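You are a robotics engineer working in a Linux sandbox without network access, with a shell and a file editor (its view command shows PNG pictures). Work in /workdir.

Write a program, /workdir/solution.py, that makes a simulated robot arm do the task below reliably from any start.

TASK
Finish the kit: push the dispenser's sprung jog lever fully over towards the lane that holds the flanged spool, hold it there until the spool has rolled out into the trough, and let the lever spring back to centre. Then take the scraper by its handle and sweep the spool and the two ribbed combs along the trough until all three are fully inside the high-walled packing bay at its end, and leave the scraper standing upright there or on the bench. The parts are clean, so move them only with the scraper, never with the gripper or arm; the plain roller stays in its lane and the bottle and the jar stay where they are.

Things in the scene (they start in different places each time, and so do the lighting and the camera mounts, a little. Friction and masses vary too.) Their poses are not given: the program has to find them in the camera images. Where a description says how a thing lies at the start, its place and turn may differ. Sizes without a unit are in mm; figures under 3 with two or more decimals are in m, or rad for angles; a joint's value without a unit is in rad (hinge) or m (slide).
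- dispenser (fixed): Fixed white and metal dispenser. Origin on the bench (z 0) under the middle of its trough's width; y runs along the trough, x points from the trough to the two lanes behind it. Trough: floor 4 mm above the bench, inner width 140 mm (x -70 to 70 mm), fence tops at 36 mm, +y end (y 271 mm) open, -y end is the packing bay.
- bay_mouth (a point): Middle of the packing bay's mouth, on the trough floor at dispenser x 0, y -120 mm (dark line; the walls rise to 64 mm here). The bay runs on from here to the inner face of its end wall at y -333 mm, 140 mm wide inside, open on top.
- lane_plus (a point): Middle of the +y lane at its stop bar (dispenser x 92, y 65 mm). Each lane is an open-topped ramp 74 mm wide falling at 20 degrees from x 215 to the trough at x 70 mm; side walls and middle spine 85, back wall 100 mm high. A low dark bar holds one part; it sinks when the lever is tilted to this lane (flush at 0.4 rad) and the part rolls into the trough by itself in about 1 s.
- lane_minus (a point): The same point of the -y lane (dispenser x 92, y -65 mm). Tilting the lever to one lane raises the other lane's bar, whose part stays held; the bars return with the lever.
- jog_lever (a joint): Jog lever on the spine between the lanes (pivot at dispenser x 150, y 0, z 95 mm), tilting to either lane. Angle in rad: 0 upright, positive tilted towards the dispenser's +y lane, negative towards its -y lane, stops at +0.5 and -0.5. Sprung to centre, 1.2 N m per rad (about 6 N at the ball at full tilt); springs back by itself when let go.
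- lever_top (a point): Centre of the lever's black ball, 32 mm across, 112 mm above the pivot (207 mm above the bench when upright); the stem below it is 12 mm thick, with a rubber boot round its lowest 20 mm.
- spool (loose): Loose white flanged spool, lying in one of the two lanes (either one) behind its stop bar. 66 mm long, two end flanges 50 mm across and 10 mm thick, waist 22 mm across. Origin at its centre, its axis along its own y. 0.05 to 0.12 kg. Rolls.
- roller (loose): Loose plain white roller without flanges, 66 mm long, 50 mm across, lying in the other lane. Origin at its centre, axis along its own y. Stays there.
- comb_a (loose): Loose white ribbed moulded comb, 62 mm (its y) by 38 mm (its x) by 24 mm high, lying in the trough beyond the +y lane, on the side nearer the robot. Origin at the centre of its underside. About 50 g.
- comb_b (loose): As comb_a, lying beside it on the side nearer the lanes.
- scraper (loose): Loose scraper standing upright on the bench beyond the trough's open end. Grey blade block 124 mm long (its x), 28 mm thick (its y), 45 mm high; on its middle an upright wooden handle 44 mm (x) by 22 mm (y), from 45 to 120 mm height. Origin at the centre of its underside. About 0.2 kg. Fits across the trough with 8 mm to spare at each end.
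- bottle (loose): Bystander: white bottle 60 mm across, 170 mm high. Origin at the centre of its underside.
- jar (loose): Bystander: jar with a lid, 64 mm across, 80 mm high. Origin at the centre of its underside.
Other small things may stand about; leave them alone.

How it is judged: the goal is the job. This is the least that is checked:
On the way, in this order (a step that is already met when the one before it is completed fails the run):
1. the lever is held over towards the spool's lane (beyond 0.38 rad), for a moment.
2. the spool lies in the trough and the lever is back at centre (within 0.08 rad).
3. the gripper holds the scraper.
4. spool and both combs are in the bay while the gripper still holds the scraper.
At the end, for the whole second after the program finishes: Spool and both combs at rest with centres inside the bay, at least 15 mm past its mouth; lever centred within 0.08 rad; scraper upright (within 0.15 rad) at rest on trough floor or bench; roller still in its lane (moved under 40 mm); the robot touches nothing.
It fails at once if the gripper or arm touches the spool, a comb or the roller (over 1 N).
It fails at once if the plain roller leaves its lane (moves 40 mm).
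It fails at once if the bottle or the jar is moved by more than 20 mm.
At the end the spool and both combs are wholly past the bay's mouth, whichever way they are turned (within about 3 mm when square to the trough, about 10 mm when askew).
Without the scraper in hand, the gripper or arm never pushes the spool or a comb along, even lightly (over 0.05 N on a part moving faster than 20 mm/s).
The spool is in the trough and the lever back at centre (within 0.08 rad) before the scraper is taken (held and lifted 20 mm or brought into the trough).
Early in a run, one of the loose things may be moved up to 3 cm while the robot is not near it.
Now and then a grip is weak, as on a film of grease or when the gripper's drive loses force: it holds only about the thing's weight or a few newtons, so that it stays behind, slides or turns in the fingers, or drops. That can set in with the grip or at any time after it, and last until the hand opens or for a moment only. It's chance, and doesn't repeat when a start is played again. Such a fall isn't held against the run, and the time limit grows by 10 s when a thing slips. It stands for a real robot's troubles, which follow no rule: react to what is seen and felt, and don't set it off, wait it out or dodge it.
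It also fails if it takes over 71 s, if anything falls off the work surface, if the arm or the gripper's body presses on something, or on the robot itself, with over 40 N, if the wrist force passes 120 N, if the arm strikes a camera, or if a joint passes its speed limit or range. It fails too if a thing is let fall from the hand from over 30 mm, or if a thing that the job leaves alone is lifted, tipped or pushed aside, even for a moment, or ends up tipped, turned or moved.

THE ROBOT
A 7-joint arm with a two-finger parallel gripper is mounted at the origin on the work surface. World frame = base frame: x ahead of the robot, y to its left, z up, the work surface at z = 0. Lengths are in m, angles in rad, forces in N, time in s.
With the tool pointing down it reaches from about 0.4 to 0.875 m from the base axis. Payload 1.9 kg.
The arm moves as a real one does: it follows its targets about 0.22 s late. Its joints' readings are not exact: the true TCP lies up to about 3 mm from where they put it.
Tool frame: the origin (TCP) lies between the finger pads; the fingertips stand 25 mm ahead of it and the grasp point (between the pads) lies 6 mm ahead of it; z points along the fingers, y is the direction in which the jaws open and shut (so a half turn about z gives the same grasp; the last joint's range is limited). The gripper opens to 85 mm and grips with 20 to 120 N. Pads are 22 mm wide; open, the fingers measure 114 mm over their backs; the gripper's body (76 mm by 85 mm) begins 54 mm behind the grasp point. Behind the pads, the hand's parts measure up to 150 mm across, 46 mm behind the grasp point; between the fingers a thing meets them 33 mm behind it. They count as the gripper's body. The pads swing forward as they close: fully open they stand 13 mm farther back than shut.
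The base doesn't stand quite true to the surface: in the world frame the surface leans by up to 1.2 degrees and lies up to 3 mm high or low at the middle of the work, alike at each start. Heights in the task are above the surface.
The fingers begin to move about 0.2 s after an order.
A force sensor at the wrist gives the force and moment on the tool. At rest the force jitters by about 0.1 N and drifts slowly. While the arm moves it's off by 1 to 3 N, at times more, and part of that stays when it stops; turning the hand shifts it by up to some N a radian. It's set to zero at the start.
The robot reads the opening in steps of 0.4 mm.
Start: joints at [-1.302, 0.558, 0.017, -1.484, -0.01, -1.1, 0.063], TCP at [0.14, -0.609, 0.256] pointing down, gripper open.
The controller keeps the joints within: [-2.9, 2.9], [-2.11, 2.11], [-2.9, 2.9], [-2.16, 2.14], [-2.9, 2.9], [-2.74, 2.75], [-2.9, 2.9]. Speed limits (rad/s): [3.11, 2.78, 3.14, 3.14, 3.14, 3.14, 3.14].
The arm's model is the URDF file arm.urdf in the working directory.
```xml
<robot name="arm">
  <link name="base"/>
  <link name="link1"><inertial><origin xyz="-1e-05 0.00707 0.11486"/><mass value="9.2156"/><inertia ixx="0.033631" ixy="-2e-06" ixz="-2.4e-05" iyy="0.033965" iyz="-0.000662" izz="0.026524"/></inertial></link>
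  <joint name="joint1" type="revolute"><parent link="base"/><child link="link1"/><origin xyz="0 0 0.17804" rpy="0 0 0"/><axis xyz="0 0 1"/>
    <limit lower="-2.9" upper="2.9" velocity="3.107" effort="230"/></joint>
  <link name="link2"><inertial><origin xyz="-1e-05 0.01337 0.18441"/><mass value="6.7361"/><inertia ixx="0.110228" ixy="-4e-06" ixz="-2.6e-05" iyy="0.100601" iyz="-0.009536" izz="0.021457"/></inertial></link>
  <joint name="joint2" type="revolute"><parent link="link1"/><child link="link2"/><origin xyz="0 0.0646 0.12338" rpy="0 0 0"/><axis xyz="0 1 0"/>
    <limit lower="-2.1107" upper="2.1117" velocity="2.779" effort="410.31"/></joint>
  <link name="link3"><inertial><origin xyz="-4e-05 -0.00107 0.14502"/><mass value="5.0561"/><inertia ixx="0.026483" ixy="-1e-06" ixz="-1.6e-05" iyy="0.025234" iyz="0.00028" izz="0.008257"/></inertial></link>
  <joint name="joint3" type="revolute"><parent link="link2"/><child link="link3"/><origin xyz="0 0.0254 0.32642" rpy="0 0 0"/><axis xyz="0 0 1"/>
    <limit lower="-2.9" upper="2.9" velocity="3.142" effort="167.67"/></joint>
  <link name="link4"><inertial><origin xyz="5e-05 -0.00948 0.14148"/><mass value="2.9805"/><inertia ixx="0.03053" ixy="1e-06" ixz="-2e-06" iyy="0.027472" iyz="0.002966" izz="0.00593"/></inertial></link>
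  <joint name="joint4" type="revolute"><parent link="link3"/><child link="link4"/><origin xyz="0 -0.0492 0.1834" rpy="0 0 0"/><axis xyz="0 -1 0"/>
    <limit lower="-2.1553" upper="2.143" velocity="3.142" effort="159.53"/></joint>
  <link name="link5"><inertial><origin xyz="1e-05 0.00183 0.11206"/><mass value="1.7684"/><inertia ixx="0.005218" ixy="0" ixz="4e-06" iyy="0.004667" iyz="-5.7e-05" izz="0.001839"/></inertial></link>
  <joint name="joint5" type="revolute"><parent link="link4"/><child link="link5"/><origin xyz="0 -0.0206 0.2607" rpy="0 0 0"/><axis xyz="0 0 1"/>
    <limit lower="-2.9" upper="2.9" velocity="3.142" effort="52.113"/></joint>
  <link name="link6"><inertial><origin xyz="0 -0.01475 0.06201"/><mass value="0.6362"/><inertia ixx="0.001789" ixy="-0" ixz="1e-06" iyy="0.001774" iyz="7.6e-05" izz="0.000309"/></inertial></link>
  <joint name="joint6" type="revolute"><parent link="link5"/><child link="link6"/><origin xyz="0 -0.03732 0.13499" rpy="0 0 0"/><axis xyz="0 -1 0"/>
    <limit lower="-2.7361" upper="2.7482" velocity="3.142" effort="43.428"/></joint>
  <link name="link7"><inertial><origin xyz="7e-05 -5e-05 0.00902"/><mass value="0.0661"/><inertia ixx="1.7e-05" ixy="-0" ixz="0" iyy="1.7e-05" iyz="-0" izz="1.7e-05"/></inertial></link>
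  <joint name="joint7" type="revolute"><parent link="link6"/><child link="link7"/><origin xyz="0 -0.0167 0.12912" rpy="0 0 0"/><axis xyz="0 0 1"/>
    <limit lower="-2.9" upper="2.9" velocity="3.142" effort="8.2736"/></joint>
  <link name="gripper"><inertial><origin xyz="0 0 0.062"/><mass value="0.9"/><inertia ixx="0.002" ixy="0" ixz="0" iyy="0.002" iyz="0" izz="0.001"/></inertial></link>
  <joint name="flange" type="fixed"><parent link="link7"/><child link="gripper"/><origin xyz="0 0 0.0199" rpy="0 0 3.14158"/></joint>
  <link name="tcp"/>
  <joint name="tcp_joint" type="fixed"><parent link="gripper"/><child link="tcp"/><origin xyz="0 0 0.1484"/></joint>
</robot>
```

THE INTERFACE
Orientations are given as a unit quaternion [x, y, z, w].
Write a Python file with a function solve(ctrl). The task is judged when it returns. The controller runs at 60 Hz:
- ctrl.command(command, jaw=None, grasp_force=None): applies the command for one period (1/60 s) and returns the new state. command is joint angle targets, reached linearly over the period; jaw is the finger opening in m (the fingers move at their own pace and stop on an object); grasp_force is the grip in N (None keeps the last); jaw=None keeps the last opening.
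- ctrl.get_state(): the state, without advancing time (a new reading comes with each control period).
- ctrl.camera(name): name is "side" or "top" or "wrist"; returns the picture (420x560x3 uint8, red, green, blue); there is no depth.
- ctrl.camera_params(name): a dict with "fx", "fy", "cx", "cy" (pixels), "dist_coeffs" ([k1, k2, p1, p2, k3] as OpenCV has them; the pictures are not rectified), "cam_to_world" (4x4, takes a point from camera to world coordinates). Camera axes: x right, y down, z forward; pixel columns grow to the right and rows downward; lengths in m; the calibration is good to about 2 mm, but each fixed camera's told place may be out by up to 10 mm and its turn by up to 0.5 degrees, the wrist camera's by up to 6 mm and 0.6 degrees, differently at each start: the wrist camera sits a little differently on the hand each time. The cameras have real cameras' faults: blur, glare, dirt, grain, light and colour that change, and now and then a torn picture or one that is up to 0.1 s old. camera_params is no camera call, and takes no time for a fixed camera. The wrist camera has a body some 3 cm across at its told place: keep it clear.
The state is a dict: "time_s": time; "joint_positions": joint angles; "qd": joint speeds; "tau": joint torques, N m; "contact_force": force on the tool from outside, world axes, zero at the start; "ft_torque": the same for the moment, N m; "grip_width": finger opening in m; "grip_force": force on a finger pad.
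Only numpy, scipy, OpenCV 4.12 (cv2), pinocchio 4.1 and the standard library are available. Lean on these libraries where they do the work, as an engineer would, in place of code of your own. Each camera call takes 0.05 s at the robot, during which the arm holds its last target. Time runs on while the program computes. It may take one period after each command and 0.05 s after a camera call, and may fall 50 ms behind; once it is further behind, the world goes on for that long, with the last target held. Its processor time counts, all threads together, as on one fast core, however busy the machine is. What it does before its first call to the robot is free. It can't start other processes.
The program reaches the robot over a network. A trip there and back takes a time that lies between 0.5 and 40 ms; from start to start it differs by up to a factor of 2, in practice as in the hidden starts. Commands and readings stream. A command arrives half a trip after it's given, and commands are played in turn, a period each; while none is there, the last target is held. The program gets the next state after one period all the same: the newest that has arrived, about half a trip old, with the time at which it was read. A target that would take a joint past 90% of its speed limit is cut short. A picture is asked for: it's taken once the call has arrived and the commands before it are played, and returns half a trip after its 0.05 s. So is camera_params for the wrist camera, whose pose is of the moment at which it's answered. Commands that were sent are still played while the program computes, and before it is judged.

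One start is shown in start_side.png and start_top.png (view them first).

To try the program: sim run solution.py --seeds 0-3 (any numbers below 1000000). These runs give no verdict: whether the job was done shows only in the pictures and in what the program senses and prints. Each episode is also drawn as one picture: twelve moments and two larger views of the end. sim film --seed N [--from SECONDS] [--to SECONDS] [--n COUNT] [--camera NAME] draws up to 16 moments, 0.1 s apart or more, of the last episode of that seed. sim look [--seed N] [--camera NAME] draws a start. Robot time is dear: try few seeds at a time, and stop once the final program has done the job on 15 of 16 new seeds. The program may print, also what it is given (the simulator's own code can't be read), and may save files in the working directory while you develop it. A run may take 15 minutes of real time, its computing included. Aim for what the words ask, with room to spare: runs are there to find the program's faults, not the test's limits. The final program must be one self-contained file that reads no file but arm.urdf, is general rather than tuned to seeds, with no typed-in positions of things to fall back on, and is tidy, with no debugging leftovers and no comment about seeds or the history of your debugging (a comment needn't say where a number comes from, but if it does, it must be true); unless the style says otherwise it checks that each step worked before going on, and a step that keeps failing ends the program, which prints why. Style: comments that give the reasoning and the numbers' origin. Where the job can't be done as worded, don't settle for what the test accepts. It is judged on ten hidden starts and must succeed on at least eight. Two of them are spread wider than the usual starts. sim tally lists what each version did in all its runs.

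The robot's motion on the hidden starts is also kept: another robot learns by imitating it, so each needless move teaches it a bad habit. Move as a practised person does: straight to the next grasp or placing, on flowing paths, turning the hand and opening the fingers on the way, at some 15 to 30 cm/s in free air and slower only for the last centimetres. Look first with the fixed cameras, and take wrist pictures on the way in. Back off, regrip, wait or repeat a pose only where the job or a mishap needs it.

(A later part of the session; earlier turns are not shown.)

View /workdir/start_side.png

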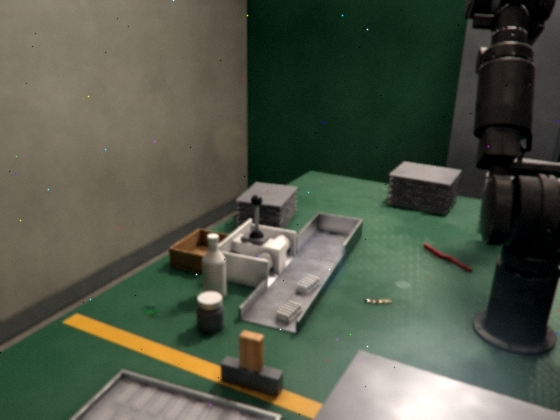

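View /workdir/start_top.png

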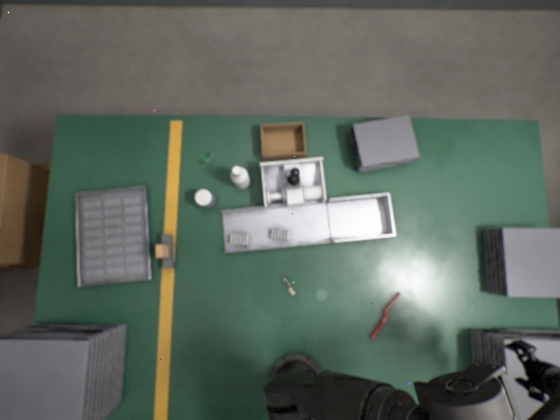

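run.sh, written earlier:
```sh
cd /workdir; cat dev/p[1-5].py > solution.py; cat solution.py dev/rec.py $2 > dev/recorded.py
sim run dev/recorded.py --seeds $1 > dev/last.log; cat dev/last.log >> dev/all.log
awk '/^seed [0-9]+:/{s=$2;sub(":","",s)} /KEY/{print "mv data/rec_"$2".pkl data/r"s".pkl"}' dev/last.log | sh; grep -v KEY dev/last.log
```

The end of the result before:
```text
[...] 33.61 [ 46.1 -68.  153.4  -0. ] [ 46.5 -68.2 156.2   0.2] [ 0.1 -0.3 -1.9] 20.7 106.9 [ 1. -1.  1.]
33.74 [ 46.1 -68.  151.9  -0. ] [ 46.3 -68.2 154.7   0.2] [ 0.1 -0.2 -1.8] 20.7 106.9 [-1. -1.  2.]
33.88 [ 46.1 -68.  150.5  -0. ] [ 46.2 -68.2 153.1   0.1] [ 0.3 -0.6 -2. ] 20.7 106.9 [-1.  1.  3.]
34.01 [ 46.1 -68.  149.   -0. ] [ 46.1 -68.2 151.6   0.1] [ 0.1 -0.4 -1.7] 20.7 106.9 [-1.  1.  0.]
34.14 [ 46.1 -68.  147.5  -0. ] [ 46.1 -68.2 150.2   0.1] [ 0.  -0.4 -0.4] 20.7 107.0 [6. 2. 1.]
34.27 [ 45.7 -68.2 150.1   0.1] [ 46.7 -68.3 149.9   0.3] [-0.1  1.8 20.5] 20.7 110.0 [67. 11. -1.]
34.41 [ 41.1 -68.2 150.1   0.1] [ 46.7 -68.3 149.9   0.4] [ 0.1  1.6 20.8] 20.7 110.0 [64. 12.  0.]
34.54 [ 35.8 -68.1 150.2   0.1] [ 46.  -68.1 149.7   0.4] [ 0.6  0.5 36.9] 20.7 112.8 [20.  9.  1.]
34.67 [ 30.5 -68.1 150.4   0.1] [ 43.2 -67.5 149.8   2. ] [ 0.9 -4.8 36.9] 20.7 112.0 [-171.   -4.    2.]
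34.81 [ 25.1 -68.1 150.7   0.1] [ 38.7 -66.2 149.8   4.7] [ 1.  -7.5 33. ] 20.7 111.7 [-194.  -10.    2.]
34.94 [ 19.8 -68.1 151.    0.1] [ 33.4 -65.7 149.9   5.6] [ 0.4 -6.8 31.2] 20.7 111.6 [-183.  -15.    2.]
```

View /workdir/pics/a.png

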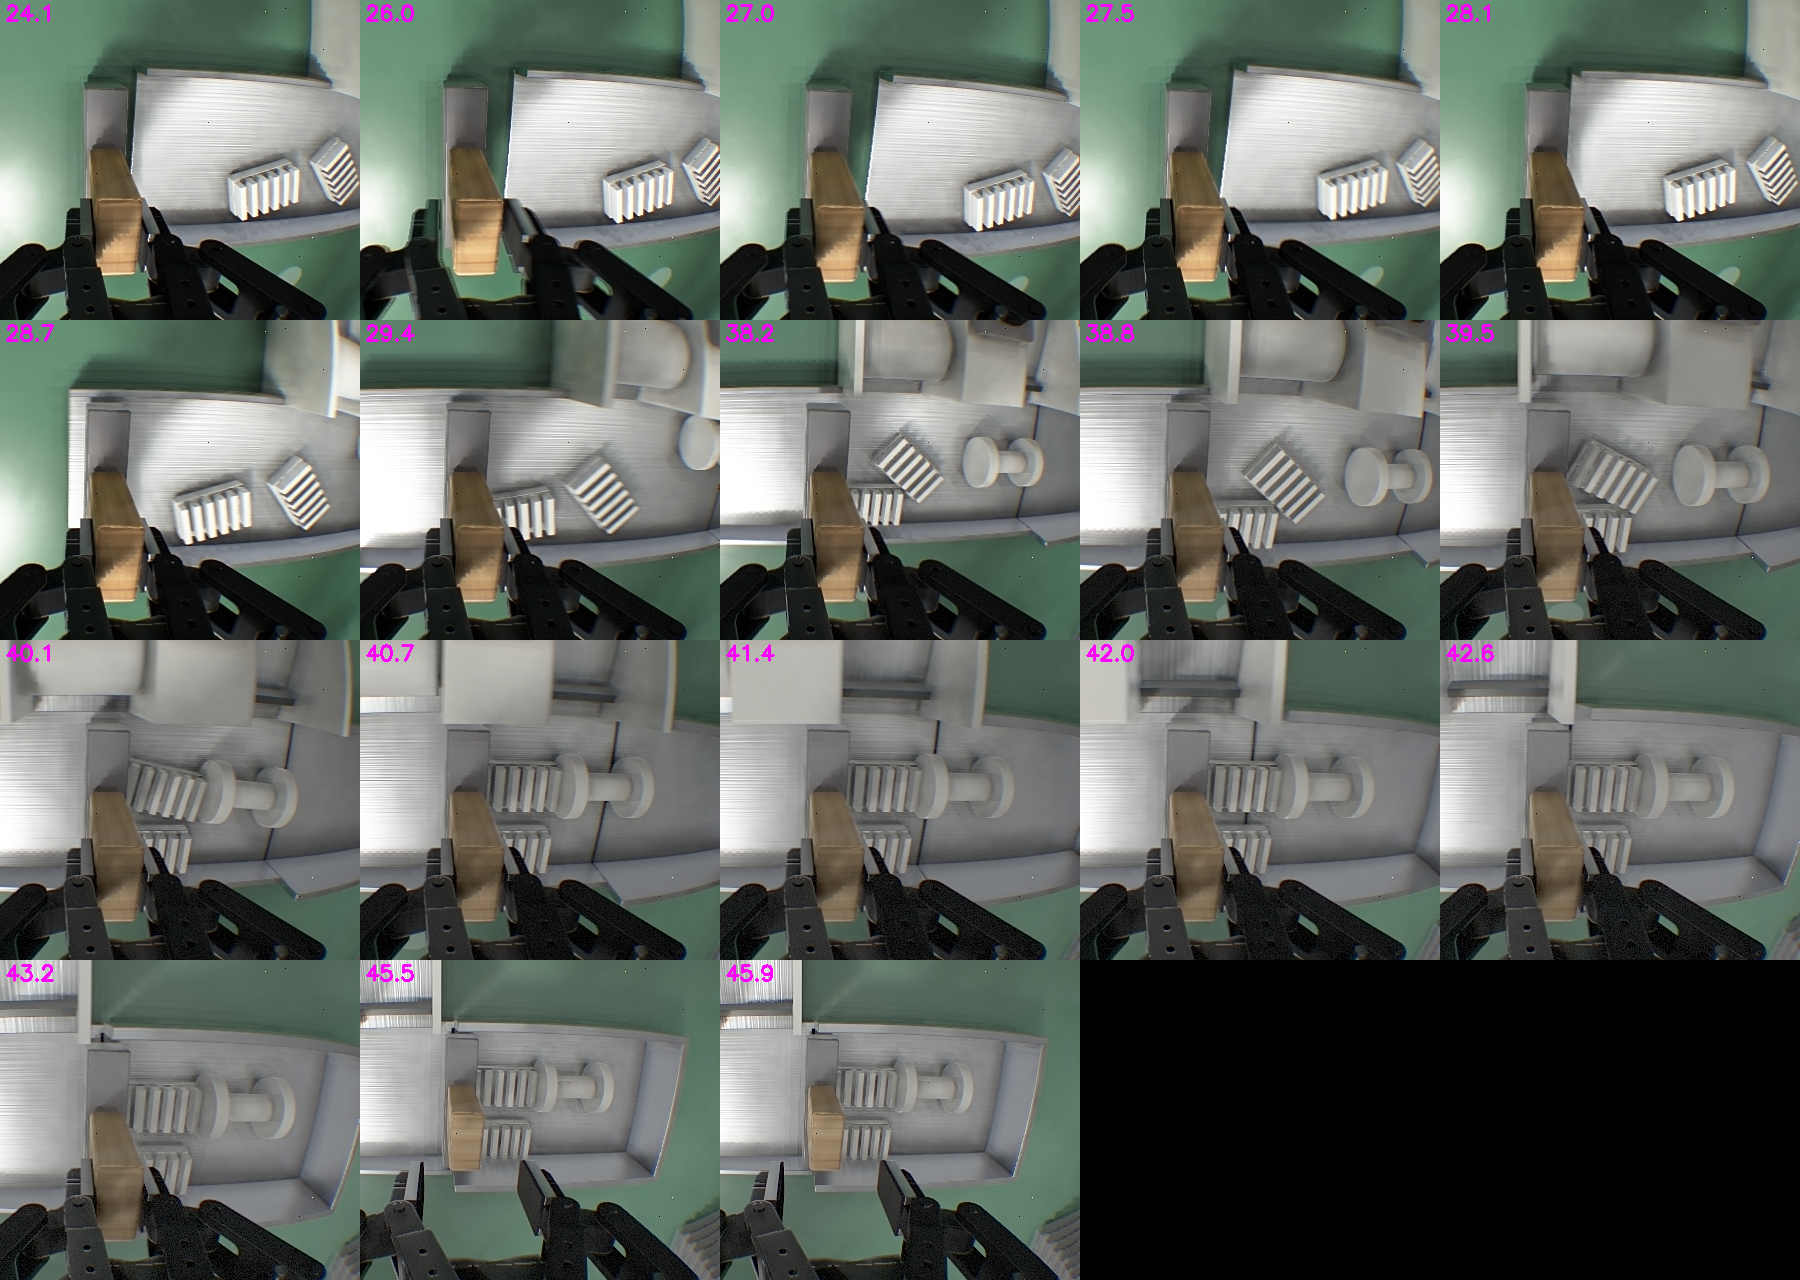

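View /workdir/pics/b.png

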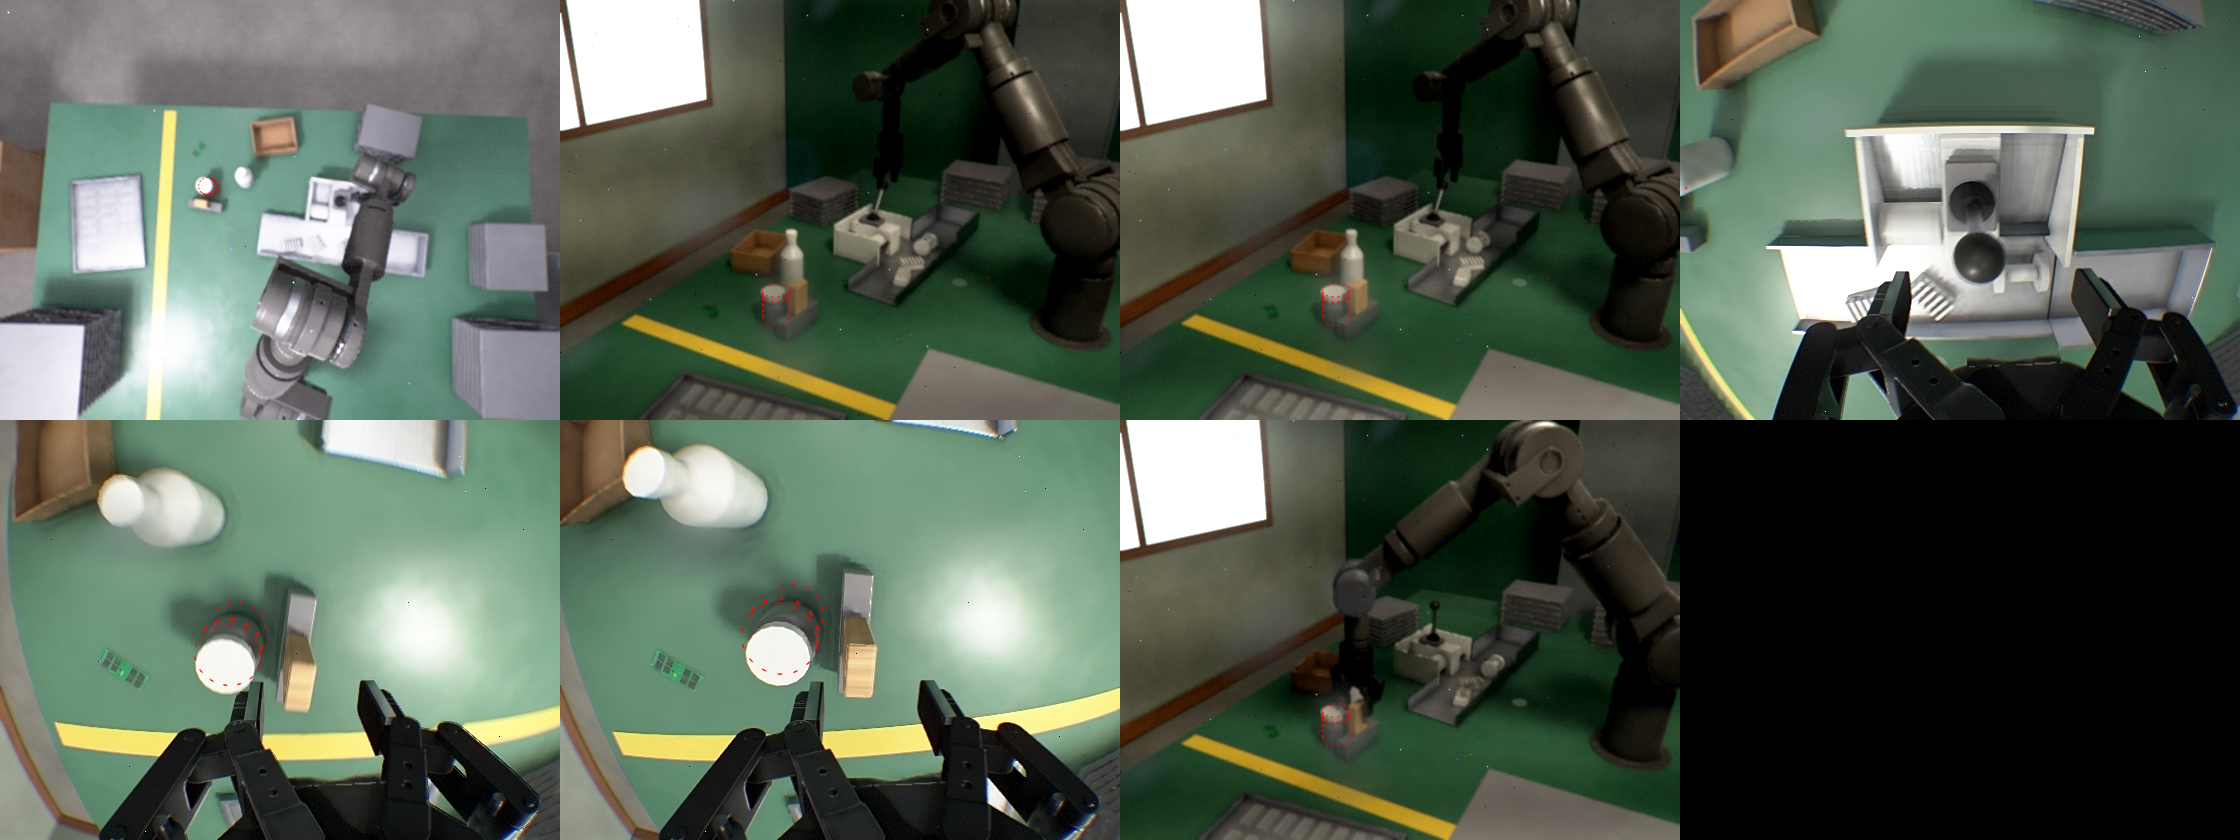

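```bash
cd /workdir; wc -l dev/p[1-5].py; cat dev/p1.py dev/p2.py dev/p3.py
```

```bash
cd /workdir; cat dev/p4.py; cat dev/run.sh dev/rec.py dev/hook_jam.py
```

```bash
cd /workdir; head -c 29000 dev/p5.py
```

```bash
cd /workdir; tail -c +29001 dev/p5.py
```

```text
  133 dev/p1.py
  197 dev/p2.py
  211 dev/p3.py
  161 dev/p4.py
  605 dev/p5.py
 1307 total
from collections import deque
from itertools import cycle

import cv2
import numpy as np
import pinocchio as pin
from scipy.linalg import block_diag

cv2.setNumThreads(1)  # Processor time of all threads is charged, so more threads gain nothing.
MM = 1e-3
DT = 1 / 60


class Failure(Exception):
    """A step could not be done; the message says why."""


# ---------------------------------------------------------------- geometry

def frame(x=0.0, y=0.0, z=0.0, yaw=0.0):
    c, s = np.cos(yaw), np.sin(yaw)
    return np.array([[c, -s, 0, x], [s, c, 0, y], [0, 0, 1, z], [0, 0, 0, 1.0]])


def nudge(v):
    """Transform from a shift v[:3] and a rotation vector v[3:]."""
    T = np.eye(4)
    T[:3, :3], T[:3, 3] = pin.exp3(np.asarray(v[3:6], float)), v[:3]
    return T


def offset(T):
    """Inverse of nudge."""
    return np.concatenate([T[:3, 3], pin.log3(T[:3, :3])])


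def apply(T, points):
    return np.asarray(points) @ T[:3, :3].T + T[:3, 3]


def yaw_of(T):
    return np.arctan2(T[1, 0], T[0, 0])


def unit(v):
    return v / (np.linalg.norm(v, axis=-1, keepdims=True) + 1e-12)


def grid(*axes):
    return np.stack(np.meshgrid(*axes, indexing="ij"), -1).reshape(-1, len(axes))


def around(centre, reach, step):
    n = int(round(reach / step))
    return centre + step * np.arange(-n, n + 1)


inv = np.linalg.inv


class Shape:
    """A thing made of boxes, rods, balls and painted lines (given in mm), seen as short edges.

    box: (x0, x1, y0, y1, z0, z1); rod: (end, end, radius); ball: (centre, radius).
    Blinds are boxes that hide what is behind them but whose own edges are not looked for.
    """

    def __init__(self, step, boxes=(), rods=(), balls=(), lines=(), blinds=()):
        self.step = step * MM
        self.boxes = np.reshape([*boxes, *blinds], (-1, 3, 2)) * MM
        self.rods = [(np.array(a) * MM, np.array(b) * MM, r * MM) for a, b, r in rods]
        self.balls = [(np.array(c) * MM, r * MM) for c, r in balls]
        pieces = [self._line(np.array(a) * MM, np.array(b) * MM) for a, b in lines]
        for box in self.boxes[:len(boxes)]:
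            for axis in range(3):
                across = [k for k in range(3) if k != axis]
                probes = np.zeros((4, 3))
                probes[:, across] = grid([-1, 1], [-1, 1]) * 0.2 * MM
                for corner in grid(*box[across]):
                    ends = box.T.copy()
                    ends[:, across] = corner
                    piece = self._line(*ends)
                    # Where boxes meet flush, 2 or 4 of the quadrants are solid: no edge shows.
                    p = (piece[:, None, :3] + probes)[:, :, None]
                    solid = ((p > self.boxes[..., 0]) & (p < self.boxes[..., 1])).all(3).any(2)
                    pieces.append(piece[solid.sum(1) % 2 == 1])
        self.straight = np.vstack(pieces + [np.zeros((0, 6))])

    def _line(self, a, b):
        n = max(1, round(np.linalg.norm(b - a) / self.step))
        middles = a + np.outer((np.arange(n) + 0.5) / n, b - a)
        return np.hstack([middles, np.tile((b - a) / n, (n, 1))])

    @staticmethod
    def _ring(centre, axis, radius, n=14):
        u = unit(np.cross(axis, [0.8, 0.36, 0.48]))
        v = np.cross(axis, u)
        angle = np.arange(n)[:, None] * 2 * np.pi / n
        c, s = radius * np.cos(angle), radius * np.sin(angle)
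        return np.hstack([centre + c * u + s * v, (c * v - s * u) * np.pi / n])

    def hides(self, points, eye):
        """Which of the points this shape hides from the eye (all in its own frame)."""
        ray = unit(eye - points) + 1e-9
        skin = 0.3 * MM  # Keeps a surface from hiding the points that lie on it.
        t0 = (self.boxes[..., 0] + skin - points[:, None]) / ray[:, None]
        t1 = (self.boxes[..., 1] - skin - points[:, None]) / ray[:, None]
        enter, leave = np.minimum(t0, t1).max(2), np.maximum(t0, t1).min(2)
        hidden = (leave > np.maximum(enter, 0)).any(1)
        for centre, radius in self.balls:
            t = np.maximum(((centre - points) * ray).sum(1, keepdims=True), 0)
            hidden |= np.linalg.norm(points + t * ray - centre, axis=1) < radius - skin
        for a, b, radius in self.rods:
            axis = unit(b - a)
            height, climb = (points - a) @ axis, ray @ axis
            p, d = points - a - np.outer(height, axis), ray - np.outer(climb, axis)
            ends = np.sort([(skin - height) / climb, ((b - a) @ axis - skin - height) / climb], 0)
            t = np.clip(-(p * d).sum(1) / (d * d).sum(1), np.maximum(ends[0], 0), ends[1])
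            hidden |= (ends[1] > 0) & (np.linalg.norm(p + t[:, None] * d, axis=1) < radius - skin)
        return hidden

    def edges(self, eye):
        """Middles and spans of the edge pieces that the eye sees."""
        pieces = [self.straight]
        for centre, radius in self.balls:
            pieces.append(self._ring(centre, unit(eye - centre), radius))
        for a, b, radius in self.rods:
            side = radius * unit(np.cross(b - a, eye - a))
            pieces += [self._ring(a, unit(b - a), radius), self._ring(b, unit(b - a), radius),
                       self._line(a + side, b + side), self._line(a - side, b - side)]
        pieces = np.vstack(pieces)
        pieces = pieces[~self.hides(pieces[:, :3], eye)]
        return pieces[:, :3], pieces[:, 3:]


# Sizes are the task's. Those it leaves out (wall thicknesses, the lever's plate, the height of
# the ramps, the combs' ribs, lid and neck) were read off wrist pictures.
DISPENSER = Shape(
    30,
    boxes=[(-70, 70, -333, 271, 0, 4), (-75, -70, -120, 271, 0, 36), (70, 75, 108, 271, 0, 36),
           (-75, -70, -338, -120, 0, 64), (70, 75, -338, -120, 0, 64), (-75, 75, -338, -333, 0, 64),
           (70, 213, 102, 108, 0, 85), (70, 213, -108, -102, 0, 85), (70, 213, -28, 28, 0, 85),
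           (213, 219, -111, 111, 0, 100), (119, 186, -22, 22, 85, 98)],
    blinds=[(78, 214, -103, 103, 0, 64)],  # The ramps and whatever lies on them.
    lines=[((-70, -120, 4), (70, -120, 4))])
LEVER = Shape(20, balls=[((0, 0, 112), 16)], rods=[((0, 0, 22), (0, 0, 100), 6)])
SCRAPER = Shape(13, boxes=[(-62, 62, -14, 14, 0, 45), (-22, 22, -11, 11, 45, 120)])
JAR = Shape(16, rods=[((0, 0, 0), (0, 0, 64), 32), ((0, 0, 66), (0, 0, 80), 31)])
BOTTLE = Shape(20, rods=[((0, 0, 0), (0, 0, 110), 30), ((0, 0, 135), (0, 0, 170), 13)])
COMB = Shape(13, boxes=[(-19, 19, -31, 31, 0, 12)]
             + [(-19, 19, y - 3, y + 3, 12, 24) for y in (-26, -13, 0, 13, 26)])
SPOOL = Shape(12, rods=[((0, -33, 0), (0, -23, 0), 25), ((0, 23, 0), (0, 33, 0), 25),
                        ((0, -23, 0), (0, 23, 0), 11)])
ROLLER = Shape(12, rods=[((0, -33, 0), (0, 33, 0), 25)])
# Outline of the fully open fingers in the tool frame, traced from a wrist picture and centred on
# the mean of a dozen camera mountings. Where it shows in the picture tells how the camera sits.
OPEN_FINGERS = Shape(4, lines=[
    ((11, -48.5, 5.8), (11, -42.8, 5.9)), ((11, 41.1, 6.7), (11, 47.1, 6.4)),
    ((9, -42.3, 6.7), (-9, -43.3, 10.6)), ((9, 40.4, 6.9), (-9, 43.1, 11.5)),
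    ((-11, -43.4, 8.0), (-11, -42.8, -9.7)), ((-11, 42.6, 7.5), (-11, 42.0, -18.7)),
    ((7, -64.3, -32.9), (7, -58.7, -31.1)), ((7, 60.8, -31.9), (7, 66.0, -33.9)),
    ((13, -72.7, -42.7), (13, -69.5, -66.2)), ((13, 72.4, -42.4), (13, 68.5, -72.8)),
    ((7, -55.6, -3.2), (7, -55.6, -22.2))])

# Dispenser frame, from the task.
FLOOR = 4 * MM
OPEN_END, MOUTH, BAY_END = 271 * MM, -120 * MM, -333 * MM
PIVOT = np.array([150, 0, 95]) * MM
LEVER_LENGTH, BALL_RADIUS, LEVER_STOP = 112 * MM, 16 * MM, 0.5
BLADE = np.array([62, 14]) * MM  # Half length and half thickness.


def lever_pose(angle):
    return nudge([*PIVOT, -angle, 0, 0])


def lane_pose(side):
    """Centre of a 50 mm part that rests on the ramp against the stop bar."""
    return frame(107 * MM, side * 65 * MM, 44 * MM)


# ---------------------------------------------------------------- vision
# Exposure runs from near black to burnt out and the parts are white on bright metal, so things
# are recognised by their edges and not by brightness.

LEAST_SHARE = 0.22  # Of the dispenser's edges, for a fit to count; many are white on white.
AGE_SPREAD = 0.035  # s: a picture is mostly fresh, but may be 0.1 s old.


class View:
    """One picture with its calibration. A wrist view also knows the hand's pose and motion."""

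    def __init__(self, name, image, params, told, tool=None, twist=np.zeros(6), jaw=0.0):
        self.name, self.params, self.told = name, params, told
        self.tool, self.twist = tool, twist
        # The median takes out dead pixels, the blur some of the grain.
        self.image = cv2.GaussianBlur(cv2.medianBlur(image, 3).astype(np.float32), (0, 0), 0.7)
        self.pose = None  # The dispenser in the camera's frame, once known.
        self.screens = []  # (shape, pose) of what blocks the view.
        self._fields = {}
        if tool is not None:
            w = jaw / 2 / MM
            tip = 27 - 13 * (w / 42.5) ** 2
            self.hand = Shape(1, blinds=[(-14, 14, w, w + 18, -40, tip),
                                         (-14, 14, -w - 18, -w, -40, tip),
                                         (-20, 20, -w - 36, w + 36, -150, tip - 44)])

    def project(self, points):
        """Pixels of points in the camera frame, and which of them are in the picture."""
        p = self.params
        k1, k2, p1, p2, k3 = map(float, p["dist_coeffs"])
        z = np.maximum(points[..., 2], 1e-3)
        x, y = np.clip(points[..., 0] / z, -2, 2), np.clip(points[..., 1] / z, -2, 2)
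        r2 = x * x + y * y
        gain = 1 + r2 * (k1 + r2 * (k2 + r2 * k3)) + 2 * (p1 * y + p2 * x)
        gain[r2 > 2] = 1  # Far off axis the polynomial would fold back into the picture.
        u = float(p["fx"]) * (x * gain + p2 * r2) + float(p["cx"])
        v = float(p["fy"]) * (y * gain + p1 * r2) + float(p["cy"])
        h, w = self.image.shape[:2]
        inside = (u > 3) & (u < w - 4) & (v > 3) & (v < h - 4)
        return np.stack([u, v], -1), inside

    def outline(self, shape, pose, others=(), crop=True):
        """Visible edge pieces of a shape, in the camera frame like the poses given."""
        points, spans = shape.edges(inv(pose)[:3, 3])
        points, spans = apply(pose, points), spans @ pose[:3, :3].T
        for other, other_pose in others:
            back = inv(other_pose)
            seen = ~other.hides(apply(back, points), back[:3, 3])
            points, spans = points[seen], spans[seen]
        (a, b), inside = self.project(np.stack([points - spans / 2, points + spans / 2]))
        keep = (inside.all(0) | (not crop)) & (np.linalg.norm(b - a, axis=1) > 1)
        return points[keep], (b - a)[keep]

    def field(self, blur):
        """Edge direction at each pixel as a doubled-angle vector, of length 1 on clear edges.

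        Doubling the angle makes light-to-dark and dark-to-light alike, and clutter averages to 0.
        """
        if not self._fields:
            gx, gy = (cv2.Sobel(self.image, -1, i, 1 - i, scale=1 / 8) for i in (1, 0))
            xx, yy, xy = (cv2.transform(g, np.ones((1, 3))) for g in (gx * gx, gy * gy, gx * gy))
            total = xx + yy + float(12 * np.median((xx + yy)[::8, ::8]) + 4)
            self._fields[0] = cv2.merge([(xx - yy) / total, 2 * xy / total])
        if blur not in self._fields:
            self._fields[blur] = cv2.GaussianBlur(self._fields[0], (0, 0), blur)
        return self._fields[blur]

    def agreement(self, points, spans, shifts, blur=0):
        """How well the picture bears out an outline (-1 to 1), for each shift of it."""
        if len(points) < 4:
            return np.zeros(len(shifts))
        shifts = np.float32(shifts).reshape(len(shifts), -1, 3)
        pixels, _ = self.project(np.float32(points) + shifts)
        tx, ty = unit(spans).T
        wanted = np.stack([ty * ty - tx * tx, -2 * tx * ty], 1)
        # Edges in a rare direction weigh more, or a long thing could slide along its own sides.
        weight = np.linalg.norm(spans, axis=1)
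        weight /= (np.maximum(wanted @ wanted.T, 0) ** 2 @ weight) ** 0.8
        wanted *= (weight / weight.sum())[:, None]
        return sample(self.field(blur), pixels).reshape(len(shifts), -1) @ wanted.ravel()

    def rate(self, shape, poses, others=(), blur=1):
        """Agreement for each of some poses, all near enough to the first to show the same edges."""
        points, spans = self.outline(shape, poses[0], others)
        moves = np.array(poses) @ inv(poses[0]) - np.eye(4)
        shifts = points @ moves[:, :3, :3].transpose(0, 2, 1) + moves[:, None, :3, 3]
        return self.agreement(points, spans, shifts, blur)

    def nearest_edges(self, points, spans, reach):
        """For each piece: the picture's edge within reach (px), its normal and its clearness."""
        pixels, _ = self.project(points)
        normals = unit(spans)[:, ::-1] * [1, -1]
        steps = np.arange(-reach - 1, reach + 1.25, 0.5)
        across = pixels[:, None] + steps[:, None] * normals[:, None]
        profile = sum(sample(self.image, across + k * spans[:, None], cv2.BORDER_REPLICATE)
                      for k in (-0.3, 0, 0.3)) / 3
        slope = np.linalg.norm(profile[:, 2:] - profile[:, :-2], axis=2)
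        left, mid, right = slope[:, :-2], slope[:, 1:-1], slope[:, 2:]
        steps = steps[2:-2]
        merit = np.sqrt(mid) * ((mid > left) & (mid >= right)) * np.exp(-0.7 * (steps / reach) ** 2)
        at = np.arange(len(points)), merit.argmax(1)
        left, mid, right = left[at], mid[at], right[at]
        shift = steps[at[1]] + 0.25 * np.clip((right - left) / (2 * mid - left - right + 1e-6), -1, 1)
        faint = 2 + 0.15 * np.percentile(mid, 80)
        clear = (merit[at] > 0) * mid ** 2 / (mid ** 2 + faint ** 2)
        return pixels + shift[:, None] * normals, normals, clear


def sample(image, pixels, border=cv2.BORDER_CONSTANT):
    return cv2.remap(image, pixels.astype(np.float32), None, cv2.INTER_LINEAR, borderMode=border)


def fit(view, layout, mean, cov, reaches, start=None, others=()):
    """Kalman update of the parameters (mean, cov) from the edges in one view.

    layout(parameters) lists (shape, pose in the camera frame). Edges are matched anew for each of
    the shrinking reaches (px). Returns the new mean and cov and the share of edges that fitted.
    """
    x = (mean if start is None else start).copy()
    prior = inv(cov)
    eps = 1e-5
    for reach in reaches:
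        things = layout(x)
        varied = [layout(x + eps * e) for e in np.eye(len(x))]
        rows, misses, weights = [], [], []
        for i, (shape, pose) in enumerate(things):
            points, spans = view.outline(shape, pose, [*things[:i], *things[i + 1:], *others])
            if len(points) < 4:
                continue
            found, normals, clear = view.nearest_edges(points, spans, reach)
            moves = np.array([v[i][1] for v in varied]) @ inv(pose)
            moved, _ = view.project(points @ moves[:, :3, :3].transpose(0, 2, 1) + moves[:, None, :3, 3])
            pixels, _ = view.project(points)
            rows.append(((moved - pixels) * normals).sum(2).T / eps)
            misses.append(((found - pixels) * normals).sum(1))
            weights.append(clear)
        if not rows:
            return mean, cov, 0.0
        J, miss, clear = np.vstack(rows), np.concatenate(misses), np.concatenate(weights)
        # Errors along an edge go together, so a picture counts as at most 100 readings of 1 px.
        worth = min(1, 100 / (clear.sum() + 1e-6))
        step = np.zeros(len(x))
        for scale in (reach, reach / 2, reach / 3, reach / 3):
            w = worth * clear / (1 + ((miss - J @ step) / scale) ** 2) ** 2
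            information = prior + (J.T * w) @ J
            step = np.linalg.solve(information, J.T @ (w * miss) + prior @ (mean - x))
        x += step
    share = (clear * (np.abs(miss - J @ step) < 1.2)).sum() / len(clear)
    return x, inv(information), share


def search(views, shape, xs, ys, yaws, z=0.0):
    """Agreement, averaged over the views, for a shape standing at each (x, y, yaw) of a grid."""
    places = grid(xs, ys, [z])
    step = max(np.ptp(xs) / max(len(xs) - 1, 1), MM)
    scores = np.zeros((len(places), len(yaws)))
    for view in views:
        distance = np.linalg.norm(apply(view.pose, places.mean(0)))
        blur = min(round(0.4 * step * view.params["fx"] / distance), 2)
        # The outline changes little within a tile, so it is worked out once for each.
        counts = np.ceil(np.ptp(places, axis=0) / (0.3 * distance))
        tiles = ((places - places.min(0)) / (np.ptp(places, axis=0) + 1e-6) * counts).astype(int)
        tiles = tiles[:, 0] * 100 + tiles[:, 1]
        for tile in np.unique(tiles):
            here = tiles == tile
            centre = places[here].mean(0)
            shifts = (places[here] - centre) @ view.pose[:3, :3].T
            for k, yaw in enumerate(yaws):
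                outline = view.outline(shape, view.pose @ frame(*centre, yaw), view.screens, False)
                scores[here, k] += view.agreement(*outline, shifts, blur)
        if shape is SCRAPER:
            scores += 0.3 * woodiness(view, places)[:, None]
    return grid(xs, ys, yaws), scores.ravel() / len(views)


def woodiness(view, places):
    """How orange (0 to 1) it is where the handle would be; trays have box edges too, but grey."""
    pixels, seen = view.project(apply(view.pose, places[:, None] + grid([0], [0], [0.07, 0.09, 0.11])))
    red, green, blue = np.moveaxis(sample(view.image, pixels), -1, 0)
    warmth = np.minimum(red - blue, 3 * (red - green)) / (red + 10)
    return (seen * np.clip(warmth / 0.25, 0, 1)).mean(1)


def best_places(views, shape, xs, ys, yaws, z=0.0, count=3):
    """The best few separate places of a grid, each refined, as (agreement, (x, y, yaw))."""
    places, scores = search(views, shape, xs, ys, yaws, z)
    step, turn = xs[1] - xs[0], np.ptp(yaws[:2])
    found = []
    for _ in range(count):
        x, y, yaw = places[scores.argmax()]
        scores[np.hypot(*(places[:, :2] - [x, y]).T) < 38 * MM] = -1  # The narrowest part's width.
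        near, fine = search(views, shape, around(x, step, step / 4), around(y, step, step / 4),
                            around(yaw, turn / 3, turn / 3) if turn else yaws, z)
        found.append((fine.max(), near[fine.argmax()]))
    return sorted(found, key=lambda item: -item[0])


def half_turn(count):
    return (np.arange(count) / count - 0.5) * np.pi


class Scene:
    """The dispenser's pose and the three cameras' errors, held in one Kalman filter.

    Loose things are located in the dispenser's frame, whose z = 0 is the bench, so that the
    bench's lean and most of the cameras' errors drop out.
    """

    CAMERA = {"top": slice(6, 12), "side": slice(12, 18), "wrist": slice(18, 24)}

    def __init__(self, top, side, wrist):
        # Standard deviations are about half of the limits that the task gives.
        bench = [0.03, 0.03, 0.003, 0.01, 0.01, 0.1]
        fixed, on_hand = [0.006] * 3 + [0.005] * 3, [0.003] * 3 + [0.005] * 3
        self.mean, self.cov = np.zeros(24), np.diag(bench + 2 * fixed + on_hand) ** 2
        self._find_dispenser(top, side)
        self._calibrate_wrist(wrist)

    @property
    def bench(self):
        """The dispenser's frame in the world."""
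        return self.origin @ nudge(self.mean[:6])

    def tool_in(self, view, x=None):
        """Pose of the tool in the wrist camera's frame."""
        x = self.mean if x is None else x
        return inv(view.told @ nudge(x[self.CAMERA["wrist"]])) @ view.tool

    def _find_dispenser(self, top, side):
        # It stands ahead of the robot and within its reach, with the lanes on the far side.
        top.pose = inv(top.told)
        x, y, yaw = best_places([top], DISPENSER, np.arange(0.34, 0.8, 0.012), around(0, 0.36, 0.015),
                                around(0, 0.72, 0.06), count=2)[0][1]
        self.origin = frame(x, y, 0, yaw)
        if min(self.register(view, lever=0) for view in (top, side)) < LEAST_SHARE:
            raise Failure("the dispenser is not seen by both fixed cameras")
        self.fixed = {view.name: view.pose for view in (top, side)}
        # What counts from here on is its place by the arm's inexact readings.
        self.cov[:6, :6] += np.diag([0.005, 0.005, 0.002, 0.01, 0.01, 0.012]) ** 2

    def _calibrate_wrist(self, view):
        shifts = grid(around(0, 0.008, MM), around(0, 0.008, MM), around(0, 0.006, 0.002))
        scores = view.agreement(*view.outline(OPEN_FINGERS, self.tool_in(view)), shifts, 1)
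        start = self.mean.copy()
        start[self.CAMERA["wrist"]][:3] -= shifts[scores.argmax()]
        mean, cov, share = fit(view, lambda x: [(OPEN_FINGERS, self.tool_in(view, x))],
                               self.mean, self.cov, (4, 3), start)
        if share < 0.5:
            raise Failure("the wrist camera does not show the fingers")
        self.mean, self.cov = mean, cov

    def register(self, view, lever=None, held=None):
        """Set view.pose, the dispenser in the camera's frame, and learn from a view that fits.

        The lever takes part if its angle is given; held is the scraper's pose in the tool frame
        while it is in the hand and blocks the view. Returns the share of edges that fitted.
        """
        def layout(x):
            camera = view.told @ nudge(x[self.CAMERA[view.name]] + x[24:30] - x[30] * view.twist)
            pose = inv(camera) @ self.origin @ nudge(x[:6])
            return [(DISPENSER, pose)] + ([] if lever is None else [(LEVER, pose @ lever_pose(lever))])

        # Seven more unknowns belong to this picture alone: the arm's error there, and its age.
        mean = np.r_[self.mean, np.zeros(7)]
        cov = block_diag(self.cov, np.diag([0.001] * 3 + [0.002] * 3 + [AGE_SPREAD]) ** 2)
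        start = mean.copy()
        pose = layout(mean)[0][1]
        # The walls' many parallel edges would trap a fit, so a coarse search comes first.
        if view.name == "wrist":
            view.screens = [(view.hand, self.tool_in(view))]
            if held is not None:
                view.screens.append((SCRAPER, self.tool_in(view) @ held))
            # The arm's error of up to 3 mm changes from place to place. Letting the dispenser
            # wander a little keeps its estimate true to where the hand is now.
            cov[:6, :6] += np.diag([0.0007] * 3 + [0.001] * 3) ** 2
            spread = np.sqrt([cov[0, 0] + cov[24, 24], cov[1, 1] + cov[25, 25], cov[30, 30]])
            guesses = grid(around(0, 3, 0.6), around(0, 3, 0.6), np.arange(-1.5, 3.1, 0.75))
            points, spans = view.outline(DISPENSER, pose, view.screens)
            drift = view.twist[:3] + np.cross(view.twist[3:], points)
            dx, dy, age = np.float32(guesses * spread).T[..., None, None]
            shifts = dx * pose[:3, 0] + dy * pose[:3, 1] + age * drift
            scores = view.agreement(points, spans, shifts, 2) - 0.002 * (guesses ** 2).sum(1)
            start[[0, 1, 30]] += guesses[scores.argmax()] * spread
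        else:
            shifts = grid(around(0, 0.04, 0.0025), around(0, 0.04, 0.0025), [0])
            scores = view.agreement(*view.outline(DISPENSER, pose), shifts, 1)
            start[self.CAMERA[view.name]][:3] -= shifts[scores.argmax()]
        reaches = (6, 4, 3) if view.screens else (3, 3, 2)
        x, new_cov, share = fit(view, layout, mean, cov, reaches, start, view.screens)
        view.dbg=(share,(x - mean) @ np.linalg.solve(cov, x - mean),x[30])#DBG
        if (x - mean) @ np.linalg.solve(cov, x - mean) > 5 ** 2:  # Implausible: perhaps torn.
            share = 0.0
        if share >= LEAST_SHARE:
            self.mean, self.cov, pose = x[:24], new_cov[:24, :24], layout(x)[0][1]
        view.pose = pose
        return share


def fit_standing_scraper(view, place):
    """Refine the standing scraper's (x, y, yaw) in a wrist view; also gives the fitted share."""
    def layout(x):
        return [(SCRAPER, nudge(x[4] * view.twist) @ view.pose @ frame(z=x[3]) @ standing(x[:3]))]

    cov = np.diag([0.005, 0.005, 0.08, 0.002, AGE_SPREAD / 2]) ** 2
    x, _, share = fit(view, layout, np.r_[place, 0, 0], cov, (5, 3, 3), others=view.screens)
    return x[:3], share


def handle_foot_row(view, pose):
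    """Picture row where the held scraper's grey blade gives way to its wooden handle.

    Both sides of this edge belong to the scraper, so the passing background cannot disturb it.
    """
    (end, foot, top), _ = view.project(apply(pose, np.array([[58, 0, 45], [22, 0, 45], [22, 0, 120]]) * MM))
    rows = np.arange(round(end[1]), round(top[1]))
    columns = np.interp(rows, [end[1], foot[1], top[1]], [end[0], foot[0], top[0]])
    strip = np.stack([columns, rows], 1)[:, None] + grid(np.arange(-9, 10), [0])
    colour = sample(view.image, strip).mean(1)
    warmth = (colour[:, 0] - colour[:, 2]) / (colour.sum(1) + 30)
    return rows[4 + np.correlate(warmth, [-1] * 4 + [0] + [1] * 4).argmax()]


def lane_vote(view):
    """Evidence that the spool is in the +y lane (positive) or in the -y lane (negative)."""
    eye = inv(view.pose)[:3, 3]
    contrast, outline = [], []
    for side in (1, -1):
        # Where the roller shows a smooth white back, the spool shows its waist between the dark
        # stop bar and its own shadow on the ramp: far more contrast.
        centre = lane_pose(side)[:3, 3]
        facing = np.arctan2(*(eye - centre)[[0, 2]])
        angle, y = grid(facing + np.linspace(-0.9, 0.9, 19), np.linspace(-0.018, 0.018, 9)).T
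        points = centre + np.stack([0.025 * np.sin(angle), y, 0.025 * np.cos(angle)], 1)
        pixels, seen = view.project(apply(view.pose, points))
        seen = (seen & ~LANE_SCREENS.hides(points, eye)).reshape(19, 9).all(0)
        if seen.sum() >= 4:
            profile = sample(view.image, pixels.reshape(19, 9, 2))[:, seen].mean((1, 2)) + 5
            contrast.append(np.log(profile.max() / profile.min()))
        # The two outlines are compared as well; a part has 4 mm of play to each side.
        poses = [view.pose @ lane_pose(side) @ frame(x * MM, y * MM)
                 for x in (0, -2, 2) for y in (0, -2, 2, -4, 4)]
        screens = [*view.screens, (LANE_SCREENS, view.pose)]
        outline.append(view.rate(SPOOL, poses, screens).max() - view.rate(ROLLER, poses, screens).max())
    view.dbg2=(outline[0] - outline[1],contrast[0] - contrast[1] if len(contrast) == 2 else 0)#DBG
    return outline[0] - outline[1] + (contrast[0] - contrast[1] if len(contrast) == 2 else 0)


# What may stand between a camera and the parts in the lanes, with some mm to spare.
LANE_SCREENS = Shape(1, balls=[((150, 0, 207), 22)], blinds=[
    (70, 219, -31, 31, 0, 87), (116, 189, -26, 26, 0, 112), (140, 160, -10, 10, 0, 200),
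    (70, 219, 99, 108, 0, 87), (70, 219, -108, -99, 0, 87)])


def standing(place):
    """Pose of the scraper standing at (x, y, yaw), on the trough's floor or on the bench."""
    return frame(place[0], place[1], FLOOR * in_trough(place), place[2])


def in_trough(place):
    return abs(place[0]) < 0.04 and place[1] < OPEN_END
```

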